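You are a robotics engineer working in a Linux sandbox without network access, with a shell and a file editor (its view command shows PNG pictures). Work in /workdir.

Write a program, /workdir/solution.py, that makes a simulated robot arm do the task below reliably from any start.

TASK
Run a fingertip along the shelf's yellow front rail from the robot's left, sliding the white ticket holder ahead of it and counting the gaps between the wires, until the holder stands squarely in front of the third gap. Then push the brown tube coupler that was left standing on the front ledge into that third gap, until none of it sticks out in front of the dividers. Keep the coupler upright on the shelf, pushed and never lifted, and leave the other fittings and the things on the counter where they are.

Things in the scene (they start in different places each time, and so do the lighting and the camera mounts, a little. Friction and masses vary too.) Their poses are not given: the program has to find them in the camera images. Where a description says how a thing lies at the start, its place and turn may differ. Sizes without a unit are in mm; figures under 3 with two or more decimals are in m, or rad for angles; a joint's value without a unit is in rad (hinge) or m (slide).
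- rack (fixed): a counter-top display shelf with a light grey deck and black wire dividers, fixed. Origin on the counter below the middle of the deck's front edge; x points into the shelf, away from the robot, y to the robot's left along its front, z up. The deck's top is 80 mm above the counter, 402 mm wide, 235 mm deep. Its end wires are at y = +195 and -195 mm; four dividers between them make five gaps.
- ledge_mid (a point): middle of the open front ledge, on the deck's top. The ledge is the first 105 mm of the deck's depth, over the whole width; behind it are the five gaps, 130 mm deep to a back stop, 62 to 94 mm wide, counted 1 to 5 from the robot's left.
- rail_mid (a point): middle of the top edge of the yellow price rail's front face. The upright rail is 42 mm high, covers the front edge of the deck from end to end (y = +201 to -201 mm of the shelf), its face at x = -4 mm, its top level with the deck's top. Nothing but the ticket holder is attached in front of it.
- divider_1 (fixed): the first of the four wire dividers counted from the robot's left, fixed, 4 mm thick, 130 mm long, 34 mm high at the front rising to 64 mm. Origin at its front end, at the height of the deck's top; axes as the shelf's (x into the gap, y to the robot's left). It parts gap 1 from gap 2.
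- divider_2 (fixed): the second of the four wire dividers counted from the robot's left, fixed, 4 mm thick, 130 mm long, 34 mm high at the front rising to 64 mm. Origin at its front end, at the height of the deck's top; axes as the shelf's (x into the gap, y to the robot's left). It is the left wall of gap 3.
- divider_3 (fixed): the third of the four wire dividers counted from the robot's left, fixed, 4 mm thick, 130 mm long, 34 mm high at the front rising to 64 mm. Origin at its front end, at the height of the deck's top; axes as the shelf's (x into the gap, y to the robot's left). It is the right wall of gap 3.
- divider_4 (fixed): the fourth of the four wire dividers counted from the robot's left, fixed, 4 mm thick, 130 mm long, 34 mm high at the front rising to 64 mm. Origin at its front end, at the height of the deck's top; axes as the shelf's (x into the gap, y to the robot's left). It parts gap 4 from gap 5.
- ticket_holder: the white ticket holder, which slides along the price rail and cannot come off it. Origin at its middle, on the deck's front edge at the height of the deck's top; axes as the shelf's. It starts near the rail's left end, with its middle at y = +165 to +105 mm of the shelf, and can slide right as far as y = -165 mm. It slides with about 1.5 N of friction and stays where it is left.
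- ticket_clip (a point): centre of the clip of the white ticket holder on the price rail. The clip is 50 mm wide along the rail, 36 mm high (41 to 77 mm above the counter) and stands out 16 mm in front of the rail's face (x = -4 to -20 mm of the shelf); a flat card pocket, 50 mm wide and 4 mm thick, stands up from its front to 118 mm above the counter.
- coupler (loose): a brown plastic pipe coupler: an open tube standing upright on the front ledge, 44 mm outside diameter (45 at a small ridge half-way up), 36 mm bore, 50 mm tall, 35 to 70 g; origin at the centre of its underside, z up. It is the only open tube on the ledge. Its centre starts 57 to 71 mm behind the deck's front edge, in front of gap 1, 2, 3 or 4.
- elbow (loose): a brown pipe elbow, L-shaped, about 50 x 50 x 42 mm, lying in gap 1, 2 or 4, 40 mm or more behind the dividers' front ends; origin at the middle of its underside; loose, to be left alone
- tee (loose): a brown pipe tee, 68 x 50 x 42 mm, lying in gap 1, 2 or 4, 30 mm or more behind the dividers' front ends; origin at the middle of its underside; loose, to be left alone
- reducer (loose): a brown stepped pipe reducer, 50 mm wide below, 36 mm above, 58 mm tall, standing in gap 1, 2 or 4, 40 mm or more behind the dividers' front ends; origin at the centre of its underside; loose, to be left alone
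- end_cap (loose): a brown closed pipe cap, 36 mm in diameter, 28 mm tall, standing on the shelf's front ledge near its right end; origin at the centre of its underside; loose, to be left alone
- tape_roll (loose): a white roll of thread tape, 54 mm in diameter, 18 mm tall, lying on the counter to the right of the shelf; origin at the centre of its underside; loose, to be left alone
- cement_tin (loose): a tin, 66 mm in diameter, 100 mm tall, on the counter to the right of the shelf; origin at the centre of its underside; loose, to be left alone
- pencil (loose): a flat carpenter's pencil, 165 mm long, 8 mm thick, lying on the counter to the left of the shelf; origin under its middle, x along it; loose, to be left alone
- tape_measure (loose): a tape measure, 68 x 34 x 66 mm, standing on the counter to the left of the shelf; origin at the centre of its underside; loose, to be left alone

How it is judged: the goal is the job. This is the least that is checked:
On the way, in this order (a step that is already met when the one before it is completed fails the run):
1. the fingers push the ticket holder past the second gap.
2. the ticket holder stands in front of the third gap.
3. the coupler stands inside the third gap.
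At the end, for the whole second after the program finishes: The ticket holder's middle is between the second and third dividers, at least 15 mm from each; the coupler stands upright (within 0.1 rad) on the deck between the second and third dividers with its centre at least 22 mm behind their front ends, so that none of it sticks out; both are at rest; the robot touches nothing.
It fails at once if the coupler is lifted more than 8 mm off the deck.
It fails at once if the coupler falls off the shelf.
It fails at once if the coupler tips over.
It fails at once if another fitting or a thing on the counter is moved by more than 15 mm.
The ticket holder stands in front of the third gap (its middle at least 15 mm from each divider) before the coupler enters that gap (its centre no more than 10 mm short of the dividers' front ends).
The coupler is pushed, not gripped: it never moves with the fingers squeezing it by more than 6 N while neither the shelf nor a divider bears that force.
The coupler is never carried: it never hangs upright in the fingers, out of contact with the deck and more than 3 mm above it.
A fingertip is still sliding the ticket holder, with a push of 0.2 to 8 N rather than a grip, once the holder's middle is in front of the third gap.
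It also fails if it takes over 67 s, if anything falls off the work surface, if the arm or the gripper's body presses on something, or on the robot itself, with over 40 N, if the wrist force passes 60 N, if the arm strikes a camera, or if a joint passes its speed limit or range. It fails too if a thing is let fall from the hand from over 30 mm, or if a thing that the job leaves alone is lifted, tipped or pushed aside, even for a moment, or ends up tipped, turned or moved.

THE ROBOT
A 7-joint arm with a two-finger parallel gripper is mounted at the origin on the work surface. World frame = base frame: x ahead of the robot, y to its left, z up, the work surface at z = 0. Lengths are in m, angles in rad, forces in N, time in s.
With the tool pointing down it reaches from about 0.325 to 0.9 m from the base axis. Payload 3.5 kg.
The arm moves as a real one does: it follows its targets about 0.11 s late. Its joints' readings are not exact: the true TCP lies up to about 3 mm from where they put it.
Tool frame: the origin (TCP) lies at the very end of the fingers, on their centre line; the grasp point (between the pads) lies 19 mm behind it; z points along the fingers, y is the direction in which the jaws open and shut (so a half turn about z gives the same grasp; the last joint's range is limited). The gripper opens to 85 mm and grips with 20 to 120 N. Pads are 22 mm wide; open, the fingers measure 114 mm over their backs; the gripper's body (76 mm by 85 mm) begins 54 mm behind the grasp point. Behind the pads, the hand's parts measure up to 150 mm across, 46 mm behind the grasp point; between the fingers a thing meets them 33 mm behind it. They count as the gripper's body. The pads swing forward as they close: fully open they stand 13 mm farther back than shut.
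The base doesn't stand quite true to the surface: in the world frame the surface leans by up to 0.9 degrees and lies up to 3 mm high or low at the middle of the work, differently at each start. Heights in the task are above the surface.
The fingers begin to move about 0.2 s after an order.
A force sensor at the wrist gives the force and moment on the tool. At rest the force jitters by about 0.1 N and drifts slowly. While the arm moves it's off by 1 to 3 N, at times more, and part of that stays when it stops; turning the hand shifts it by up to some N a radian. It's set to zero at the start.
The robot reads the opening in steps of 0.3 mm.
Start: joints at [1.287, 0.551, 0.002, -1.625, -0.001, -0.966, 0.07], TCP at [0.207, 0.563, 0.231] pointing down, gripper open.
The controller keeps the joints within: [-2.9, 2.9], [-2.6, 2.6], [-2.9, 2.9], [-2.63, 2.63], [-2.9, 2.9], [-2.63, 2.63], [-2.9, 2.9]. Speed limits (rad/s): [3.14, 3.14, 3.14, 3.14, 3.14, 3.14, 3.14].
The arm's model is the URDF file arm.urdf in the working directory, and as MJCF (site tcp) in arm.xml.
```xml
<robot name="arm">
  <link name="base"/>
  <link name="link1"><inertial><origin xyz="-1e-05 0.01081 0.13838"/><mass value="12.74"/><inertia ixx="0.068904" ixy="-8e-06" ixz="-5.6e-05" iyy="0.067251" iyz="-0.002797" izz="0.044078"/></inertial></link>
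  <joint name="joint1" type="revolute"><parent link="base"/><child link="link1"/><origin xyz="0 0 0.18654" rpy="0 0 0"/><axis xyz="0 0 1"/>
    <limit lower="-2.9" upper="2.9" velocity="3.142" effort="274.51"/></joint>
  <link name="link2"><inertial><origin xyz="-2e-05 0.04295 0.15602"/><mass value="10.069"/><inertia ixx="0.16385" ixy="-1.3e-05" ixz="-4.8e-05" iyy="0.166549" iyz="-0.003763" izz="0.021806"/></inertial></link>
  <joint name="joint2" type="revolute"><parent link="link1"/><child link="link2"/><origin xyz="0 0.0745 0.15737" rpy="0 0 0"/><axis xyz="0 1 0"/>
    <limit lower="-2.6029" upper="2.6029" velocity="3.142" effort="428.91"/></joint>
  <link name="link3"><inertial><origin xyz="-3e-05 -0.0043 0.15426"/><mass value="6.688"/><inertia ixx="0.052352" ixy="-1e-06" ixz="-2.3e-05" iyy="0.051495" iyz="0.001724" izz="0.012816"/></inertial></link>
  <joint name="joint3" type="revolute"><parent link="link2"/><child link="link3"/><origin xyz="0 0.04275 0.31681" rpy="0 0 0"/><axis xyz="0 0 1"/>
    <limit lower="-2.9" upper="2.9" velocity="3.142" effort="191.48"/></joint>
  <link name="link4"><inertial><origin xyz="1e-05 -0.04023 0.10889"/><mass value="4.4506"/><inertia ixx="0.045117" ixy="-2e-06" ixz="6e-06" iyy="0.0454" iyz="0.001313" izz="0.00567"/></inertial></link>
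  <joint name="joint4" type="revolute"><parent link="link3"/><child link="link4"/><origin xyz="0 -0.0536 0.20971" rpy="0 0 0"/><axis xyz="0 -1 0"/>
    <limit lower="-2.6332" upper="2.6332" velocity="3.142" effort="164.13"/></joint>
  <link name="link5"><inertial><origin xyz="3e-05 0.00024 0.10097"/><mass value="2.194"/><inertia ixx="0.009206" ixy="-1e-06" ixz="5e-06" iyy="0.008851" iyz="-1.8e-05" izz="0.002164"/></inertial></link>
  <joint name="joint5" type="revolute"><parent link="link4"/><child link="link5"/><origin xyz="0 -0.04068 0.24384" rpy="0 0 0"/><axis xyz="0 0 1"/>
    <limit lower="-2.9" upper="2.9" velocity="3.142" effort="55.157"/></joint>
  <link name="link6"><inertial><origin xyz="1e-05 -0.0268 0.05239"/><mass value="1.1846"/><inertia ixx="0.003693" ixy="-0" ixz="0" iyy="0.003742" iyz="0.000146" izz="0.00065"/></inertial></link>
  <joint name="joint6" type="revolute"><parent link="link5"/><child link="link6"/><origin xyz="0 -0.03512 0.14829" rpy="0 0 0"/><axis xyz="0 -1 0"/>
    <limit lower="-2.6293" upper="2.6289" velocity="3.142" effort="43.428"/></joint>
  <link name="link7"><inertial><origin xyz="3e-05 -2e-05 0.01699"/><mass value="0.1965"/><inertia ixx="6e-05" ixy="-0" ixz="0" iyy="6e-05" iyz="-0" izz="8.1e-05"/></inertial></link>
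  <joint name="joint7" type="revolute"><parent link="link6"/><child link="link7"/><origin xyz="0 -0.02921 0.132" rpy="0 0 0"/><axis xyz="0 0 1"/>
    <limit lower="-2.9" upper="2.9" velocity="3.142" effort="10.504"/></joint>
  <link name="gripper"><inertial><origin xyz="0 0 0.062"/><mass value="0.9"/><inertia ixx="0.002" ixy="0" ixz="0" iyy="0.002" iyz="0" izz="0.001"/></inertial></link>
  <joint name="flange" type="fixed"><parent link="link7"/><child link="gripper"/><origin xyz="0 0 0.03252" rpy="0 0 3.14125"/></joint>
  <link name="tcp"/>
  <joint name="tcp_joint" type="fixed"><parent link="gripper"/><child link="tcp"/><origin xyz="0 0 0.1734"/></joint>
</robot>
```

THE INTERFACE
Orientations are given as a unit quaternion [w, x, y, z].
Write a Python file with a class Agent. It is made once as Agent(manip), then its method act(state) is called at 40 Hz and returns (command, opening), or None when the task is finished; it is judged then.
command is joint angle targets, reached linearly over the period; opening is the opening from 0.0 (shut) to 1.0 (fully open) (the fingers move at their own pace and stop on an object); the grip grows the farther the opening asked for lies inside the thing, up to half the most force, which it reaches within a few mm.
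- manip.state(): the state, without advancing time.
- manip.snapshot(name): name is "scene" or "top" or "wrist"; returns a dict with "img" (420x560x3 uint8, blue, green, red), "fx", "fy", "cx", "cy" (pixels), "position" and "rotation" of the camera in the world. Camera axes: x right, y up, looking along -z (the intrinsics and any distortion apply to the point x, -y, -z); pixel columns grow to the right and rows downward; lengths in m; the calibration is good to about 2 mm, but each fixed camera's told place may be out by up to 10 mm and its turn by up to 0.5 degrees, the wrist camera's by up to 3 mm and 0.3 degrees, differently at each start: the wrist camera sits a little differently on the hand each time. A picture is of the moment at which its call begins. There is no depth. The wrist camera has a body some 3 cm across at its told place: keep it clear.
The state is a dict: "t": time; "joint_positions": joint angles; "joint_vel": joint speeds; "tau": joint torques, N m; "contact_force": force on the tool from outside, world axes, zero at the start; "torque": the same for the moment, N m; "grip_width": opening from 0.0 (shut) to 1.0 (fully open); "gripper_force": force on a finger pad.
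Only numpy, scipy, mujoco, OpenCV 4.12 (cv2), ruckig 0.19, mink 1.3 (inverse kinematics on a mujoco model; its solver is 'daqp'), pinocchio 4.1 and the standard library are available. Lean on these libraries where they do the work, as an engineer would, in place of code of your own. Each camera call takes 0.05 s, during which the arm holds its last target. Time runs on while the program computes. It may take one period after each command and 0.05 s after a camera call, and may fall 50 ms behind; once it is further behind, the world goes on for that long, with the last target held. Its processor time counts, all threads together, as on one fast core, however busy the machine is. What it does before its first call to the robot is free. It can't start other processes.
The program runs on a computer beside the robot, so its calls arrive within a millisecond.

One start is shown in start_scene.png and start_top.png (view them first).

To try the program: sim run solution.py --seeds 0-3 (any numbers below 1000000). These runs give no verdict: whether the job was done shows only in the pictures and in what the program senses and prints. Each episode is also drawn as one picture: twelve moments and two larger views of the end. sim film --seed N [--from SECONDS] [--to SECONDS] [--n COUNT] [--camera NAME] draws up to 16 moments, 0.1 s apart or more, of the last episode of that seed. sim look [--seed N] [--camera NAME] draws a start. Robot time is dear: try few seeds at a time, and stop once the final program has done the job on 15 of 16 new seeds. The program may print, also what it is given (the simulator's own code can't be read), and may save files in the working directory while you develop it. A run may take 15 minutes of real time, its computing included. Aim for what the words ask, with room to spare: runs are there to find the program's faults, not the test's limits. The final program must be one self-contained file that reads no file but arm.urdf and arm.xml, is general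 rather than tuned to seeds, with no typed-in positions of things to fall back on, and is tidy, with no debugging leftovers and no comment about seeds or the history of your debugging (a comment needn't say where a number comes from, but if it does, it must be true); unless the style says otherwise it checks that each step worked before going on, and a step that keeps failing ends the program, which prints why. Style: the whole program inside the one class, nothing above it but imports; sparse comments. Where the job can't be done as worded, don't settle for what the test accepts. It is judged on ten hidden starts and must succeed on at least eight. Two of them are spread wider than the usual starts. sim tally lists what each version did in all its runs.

View /workdir/start_scene.png

View /workdir/start_top.png

```bash
cd /workdir; ls -la; cat arm.xml; sim --help; nproc
```

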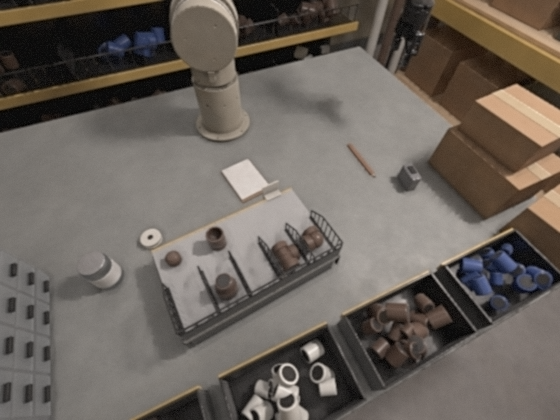

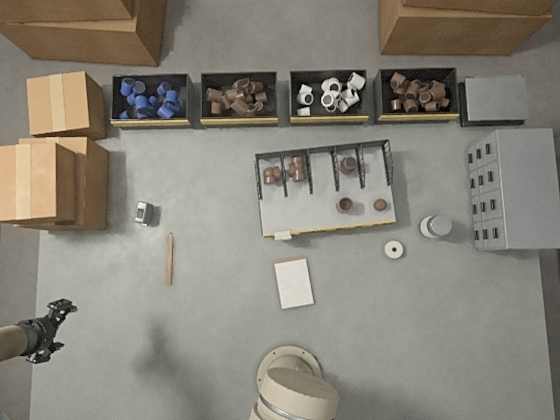

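```text
total 648
drwxr-xr-x  3 agent agent   4096 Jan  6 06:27 .
drwxr-xr-x 23 root  root    4096 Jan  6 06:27 ..
-rw-r--r--  1 agent agent   3490 Jan  1  1970 arm.urdf
-rw-r--r--  1 agent agent   2423 Jan  1  1970 arm.xml
drwxr-xr-x  2 agent agent   4096 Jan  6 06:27 pics
-rw-r--r--  1 agent agent 327353 Jan  1  1970 start_scene.png
-rw-r--r--  1 agent agent 314485 Jan  1  1970 start_top.png
<mujoco model="arm">
  <compiler angle="radian" eulerseq="XYZ"/>
  <worldbody>
    <body name="link1" pos="0 0 0.18654" euler="0 0 0">
      <joint name="joint1" axis="0 0 1" range="-2.9 2.9" armature="5.45"/>
      <inertial pos="-1e-05 0.01081 0.13838" mass="12.74" fullinertia="0.068904 0.067251 0.044078 -8e-06 -5.6e-05 -0.002797"/>
      <body name="link2" pos="0 0.0745 0.15737" euler="0 0 0">
        <joint name="joint2" axis="0 1 0" range="-2.6029 2.6029" armature="14.2"/>
        <inertial pos="-2e-05 0.04295 0.15602" mass="10.069" fullinertia="0.16385 0.166549 0.021806 -1.3e-05 -4.8e-05 -0.003763"/>
        <body name="link3" pos="0 0.04275 0.31681" euler="0 0 0">
          <joint name="joint3" axis="0 0 1" range="-2.9 2.9" armature="2.94"/>
          <inertial pos="-3e-05 -0.0043 0.15426" mass="6.688" fullinertia="0.052352 0.051495 0.012816 -1e-06 -2.3e-05 0.001724"/>
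          <body name="link4" pos="0 -0.0536 0.20971" euler="0 0 0">
            <joint name="joint4" axis="0 -1 0" range="-2.6332 2.6332" armature="2.82"/>
            <inertial pos="1e-05 -0.04023 0.10889" mass="4.4506" fullinertia="0.045117 0.0454 0.00567 -2e-06 6e-06 0.001313"/>
            <body name="link5" pos="0 -0.04068 0.24384" euler="0 0 0">
              <joint name="joint5" axis="0 0 1" range="-2.9 2.9" armature="0.513"/>
              <inertial pos="3e-05 0.00024 0.10097" mass="2.194" fullinertia="0.009206 0.008851 0.002164 -1e-06 5e-06 -1.8e-05"/>
              <body name="link6" pos="0 -0.03512 0.14829" euler="0 0 0">
                <joint name="joint6" axis="0 -1 0" range="-2.6293 2.6289" armature="0.218"/>
                <inertial pos="1e-05 -0.0268 0.05239" mass="1.1846" fullinertia="0.003693 0.003742 0.00065 -0 0 0.000146"/>
                <body name="link7" pos="0 -0.02921 0.132" euler="0 0 0">
                  <joint name="joint7" axis="0 0 1" range="-2.9 2.9" armature="0.0408"/>
                  <inertial pos="3e-05 -2e-05 0.01699" mass="0.1965" fullinertia="6e-05 6e-05 8.1e-05 -0 0 -0"/>
                  <body name="gripper" pos="0 0 0.03252" euler="0 0 3.14125">
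                    <inertial pos="0 0 0.062" mass="0.9" diaginertia="0.002 0.002 0.001"/>
                    <site name="tcp" pos="0 0 0.1734"/>
                  </body>
                </body>
              </body>
            </body>
          </body>
        </body>
      </body>
    </body>
  </worldbody>
</mujoco>usage: sim [-h] {run,look,film,tally} ...

positional arguments:
  {run,look,film,tally}

options:
  -h, --help            show this help message and exit
4
```

```bash
cd /workdir; for c in run look film tally; do sim $c --help; done; ls pics; cat arm.urdf | head -20; python3 -c "import cv2,mink,ruckig,mujoco;print(mujoco.__version__)"; python3 -c "import matplotlib"
```

```text
usage: sim run [-h] [--seeds SEEDS] [--film] program

positional arguments:
  program

options:
  -h, --help     show this help message and exit
  --seeds SEEDS
  --film
usage: sim look [-h] [--seed SEED] [--camera CAMERA]

options:
  -h, --help       show this help message and exit
  --seed SEED
  --camera CAMERA
usage: sim film [-h] [--seed SEED] [--from START] [--to STOP] [--n N]
                [--camera CAMERA]

options:
  -h, --help       show this help message and exit
  --seed SEED
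  --from START
  --to STOP
  --n N
  --camera CAMERA
usage: sim tally [-h] [program]

positional arguments:
  program

options:
  -h, --help  show this help message and exit
<robot name="arm">
  <link name="base"/>
  <link name="link1"><inertial><origin xyz="-1e-05 0.01081 0.13838"/><mass value="12.74"/><inertia ixx="0.068904" ixy="-8e-06" ixz="-5.6e-05" iyy="0.067251" iyz="-0.002797" izz="0.044078"/></inertial></link>
  <joint name="joint1" type="revolute"><parent link="base"/><child link="link1"/><origin xyz="0 0 0.18654" rpy="0 0 0"/><axis xyz="0 0 1"/>
    <limit lower="-2.9" upper="2.9" velocity="3.142" effort="274.51"/></joint>
  <link name="link2"><inertial><origin xyz="-2e-05 0.04295 0.15602"/><mass value="10.069"/><inertia ixx="0.16385" ixy="-1.3e-05" ixz="-4.8e-05" iyy="0.166549" iyz="-0.003763" izz="0.021806"/></inertial></link>
  <joint name="joint2" type="revolute"><parent link="link1"/><child link="link2"/><origin xyz="0 0.0745 0.15737" rpy="0 0 0"/><axis xyz="0 1 0"/>
    <limit lower="-2.6029" upper="2.6029" velocity="3.142" effort="428.91"/></joint>
  <link name="link3"><inertial><origin xyz="-3e-05 -0.0043 0.15426"/><mass value="6.688"/><inertia ixx="0.052352" ixy="-1e-06" ixz="-2.3e-05" iyy="0.051495" iyz="0.001724" izz="0.012816"/></inertial></link>
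  <joint name="joint3" type="revolute"><parent link="link2"/><child link="link3"/><origin xyz="0 0.04275 0.31681" rpy="0 0 0"/><axis xyz="0 0 1"/>
    <limit lower="-2.9" upper="2.9" velocity="3.142" effort="191.48"/></joint>
  <link name="link4"><inertial><origin xyz="1e-05 -0.04023 0.10889"/><mass value="4.4506"/><inertia ixx="0.045117" ixy="-2e-06" ixz="6e-06" iyy="0.0454" iyz="0.001313" izz="0.00567"/></inertial></link>
  <joint name="joint4" type="revolute"><parent link="link3"/><child link="link4"/><origin xyz="0 -0.0536 0.20971" rpy="0 0 0"/><axis xyz="0 -1 0"/>
    <limit lower="-2.6332" upper="2.6332" velocity="3.142" effort="164.13"/></joint>
  <link name="link5"><inertial><origin xyz="3e-05 0.00024 0.10097"/><mass value="2.194"/><inertia ixx="0.009206" ixy="-1e-06" ixz="5e-06" iyy="0.008851" iyz="-1.8e-05" izz="0.002164"/></inertial></link>
  <joint name="joint5" type="revolute"><parent link="link4"/><child link="link5"/><origin xyz="0 -0.04068 0.24384" rpy="0 0 0"/><axis xyz="0 0 1"/>
    <limit lower="-2.9" upper="2.9" velocity="3.142" effort="55.157"/></joint>
  <link name="link6"><inertial><origin xyz="1e-05 -0.0268 0.05239"/><mass value="1.1846"/><inertia ixx="0.003693" ixy="-0" ixz="0" iyy="0.003742" iyz="0.000146" izz="0.00065"/></inertial></link>
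  <joint name="joint6" type="revolute"><parent link="link5"/><child link="link6"/><origin xyz="0 -0.03512 0.14829" rpy="0 0 0"/><axis xyz="0 -1 0"/>
    <limit lower="-2.6293" upper="2.6289" velocity="3.142" effort="43.428"/></joint>
3.10.0
Traceback (most recent call last):
  File "<string>", line 1, in <module>
    import matplotlib
ModuleNotFoundError: No module named 'matplotlib'
```

```bash
cd /workdir; for s in 1 2 3 4 5 6; do sim look --seed $s --camera top; done; sim look --seed 1 --camera wrist; ls pics
```

```text
picture: /workdir/pics/look_1.png
picture: /workdir/pics/look_2.png
picture: /workdir/pics/look_3.png
picture: /workdir/pics/look_4.png
picture: /workdir/pics/look_5.png
picture: /workdir/pics/look_6.png
picture: /workdir/pics/look_7.png
look_1.png
look_2.png
look_3.png
look_4.png
look_5.png
look_6.png
look_7.png
```

```bash
cd /workdir; python3 -c "
import cv2,numpy as np
I=[cv2.imread(f'pics/look_{i}.png') for i in range(1,8)]
print([i.shape for i in I])
cv2.imwrite('m.png',np.vstack([np.hstack(I[:3]),np.hstack(I[3:6])]))"
```

View /workdir/m.png

View /workdir/pics/look_7.png

```text
[(420, 560, 3), (420, 560, 3), (420, 560, 3), (420, 560, 3), (420, 560, 3), (420, 560, 3), (420, 560, 3)]
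```

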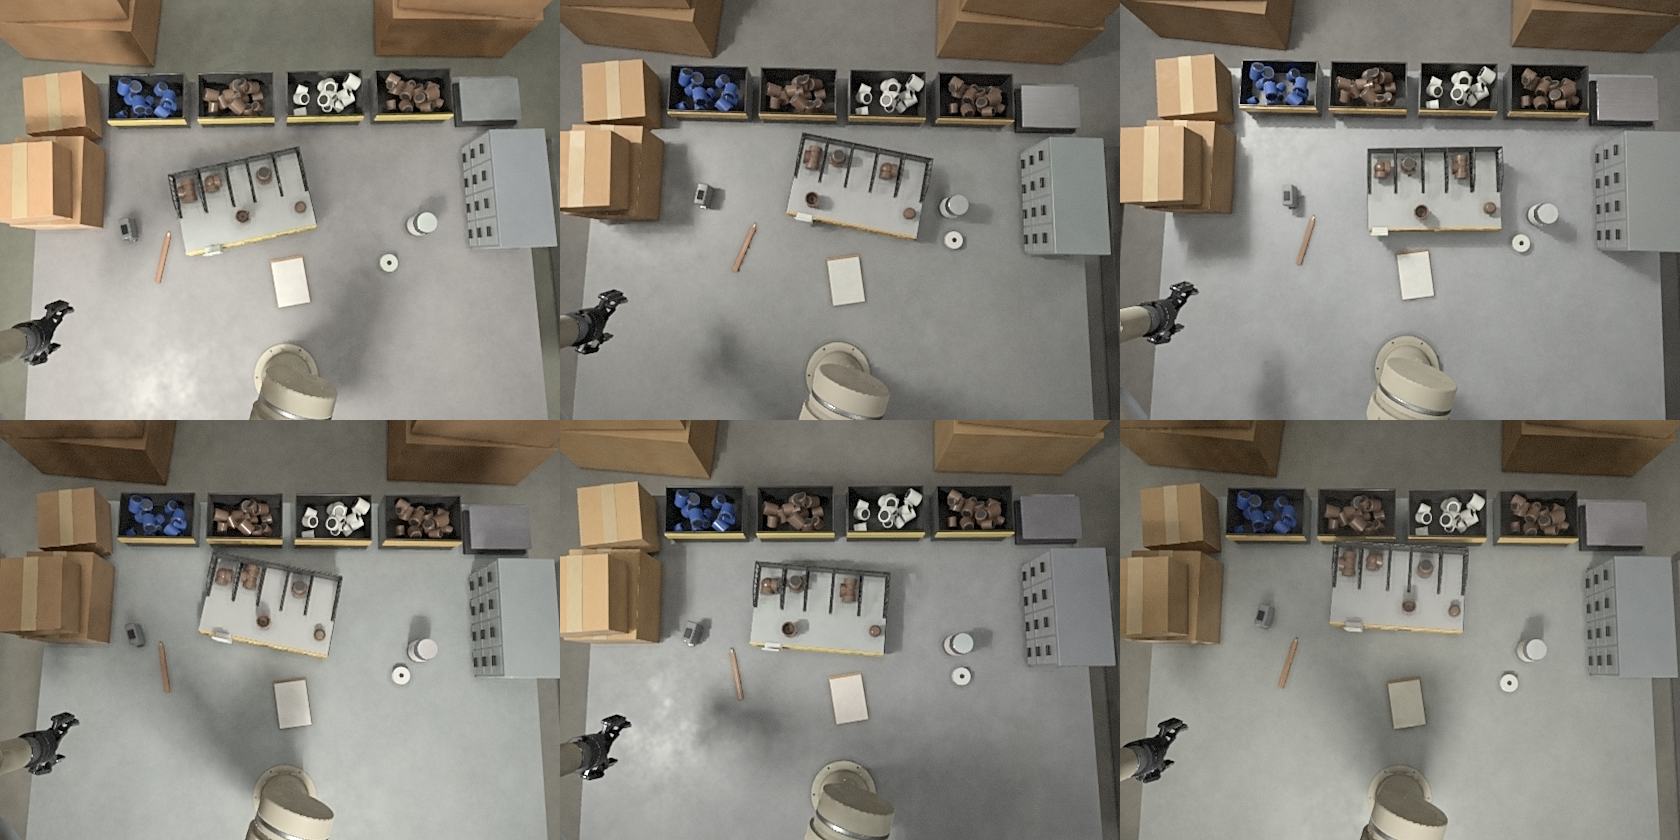

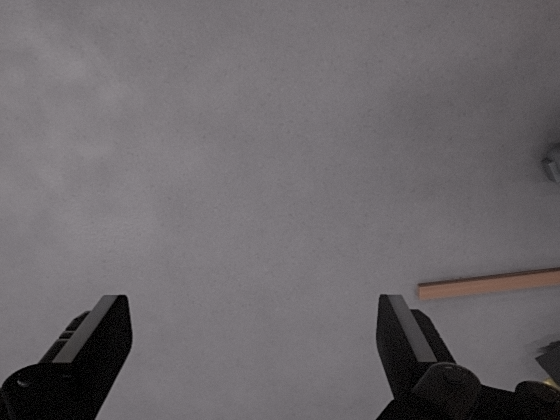

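```bash
cd /workdir; mkdir -p d; cat > probe.py <<'E'
import numpy as np, pickle, mujoco, time
class Agent:
    def __init__(s,m):
        s.m=m
    def act(s,st):
        out={n:s.m.snapshot(n) for n in ('top','scene','wrist')}
        out['st']=st
        np.set_printoptions(precision=4,suppress=True)
        for n in ('top','scene','wrist'): print(n,{k:v for k,v in out[n].items() if k!='img'})
        print(st)
        M=mujoco.MjModel.from_xml_path('arm.xml');D=mujoco.MjData(M);D.qpos[:]=st['joint_positions'];mujoco.mj_kinematics(M,D)
        p=D.site_xpos[0];R=D.site_xmat[0].reshape(3,3);print(p,R)
        print(R.T@(np.array(out['wrist']['position'])-p))
        r=np.array(out['wrist']['rotation'])
        if r.size==4:
            m=np.zeros(9);mujoco.mju_quat2Mat(m,r);r=m.reshape(3,3)
        print(R.T@r)
        pickle.dump(out,open(f'd/p{time.time():.3f}.pkl','wb'))
E
sim run probe.py --seeds 1; ls d
```

```text
seed 1: ran (1.45 s)
  peaks (forces smoothed over 0.04 s; joint_speed as a share of its limit): {'wrist_N': 0.22, 'joint_speed': 0.0}
  printed:
    top {'fx': 382.0438210935189, 'fy': 382.0438210935189, 'cx': 277.17729392571187, 'cy': 211.9523496576313, 'position': array([0.3717, 0.0268, 1.2307]), 'rotation': array([-0.6989, -0.0391,  0.0365,  0.7132])}
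    scene {'fx': 288.23147733602906, 'fy': 288.23147733602906, 'cx': 282.0544777190945, 'cy': 208.2739022447659, 'position': array([ 0.8815, -0.1907,  0.6897]), 'rotation': array([0.8238, 0.2653, 0.1528, 0.4771])}
    wrist {'fx': 429.06077183309355, 'fy': 429.06077183309355, 'cx': 279.2016840723859, 'cy': 207.37775496767784, 'position': array([0.2408, 0.6385, 0.3677]), 'rotation': array([ 0.971 , -0.1638,  0.0289, -0.1716])}
    {'t': 0.0, 'joint_positions': array([ 1.287 ,  0.5602,  0.0033, -1.6246,  0.0001, -0.9656,  0.0703]), 'joint_vel': array([-0.0048, -0.0006,  0.0013,  0.0026,  0.0006,  0.0034,  0.0012]), 'tau': array([ -0.9051, -66.1755,  -5.8231,  18.9554,  -1.2331,  -0.0649,
             0.0211]), 'contact_force': array([0., 0., 0.]), 'torque': array([ 0.0024, -0.0055,  0.0016]), 'gripper_force': 0.0, 'grip_width': 0.9982435597189694}
    [0.2052 0.5628 0.2258] [[ 0.3438  0.939  -0.0042]
     [ 0.939  -0.3439 -0.0079]
     [-0.0089 -0.0012 -1.    ]]
    [ 0.0821  0.0071 -0.1426]
    [[ 0.0011  0.9475  0.3197]
     [ 1.     -0.0007 -0.0016]
     [-0.0013  0.3197 -0.9475]]
1 run
p1799216924.691.pkl
```

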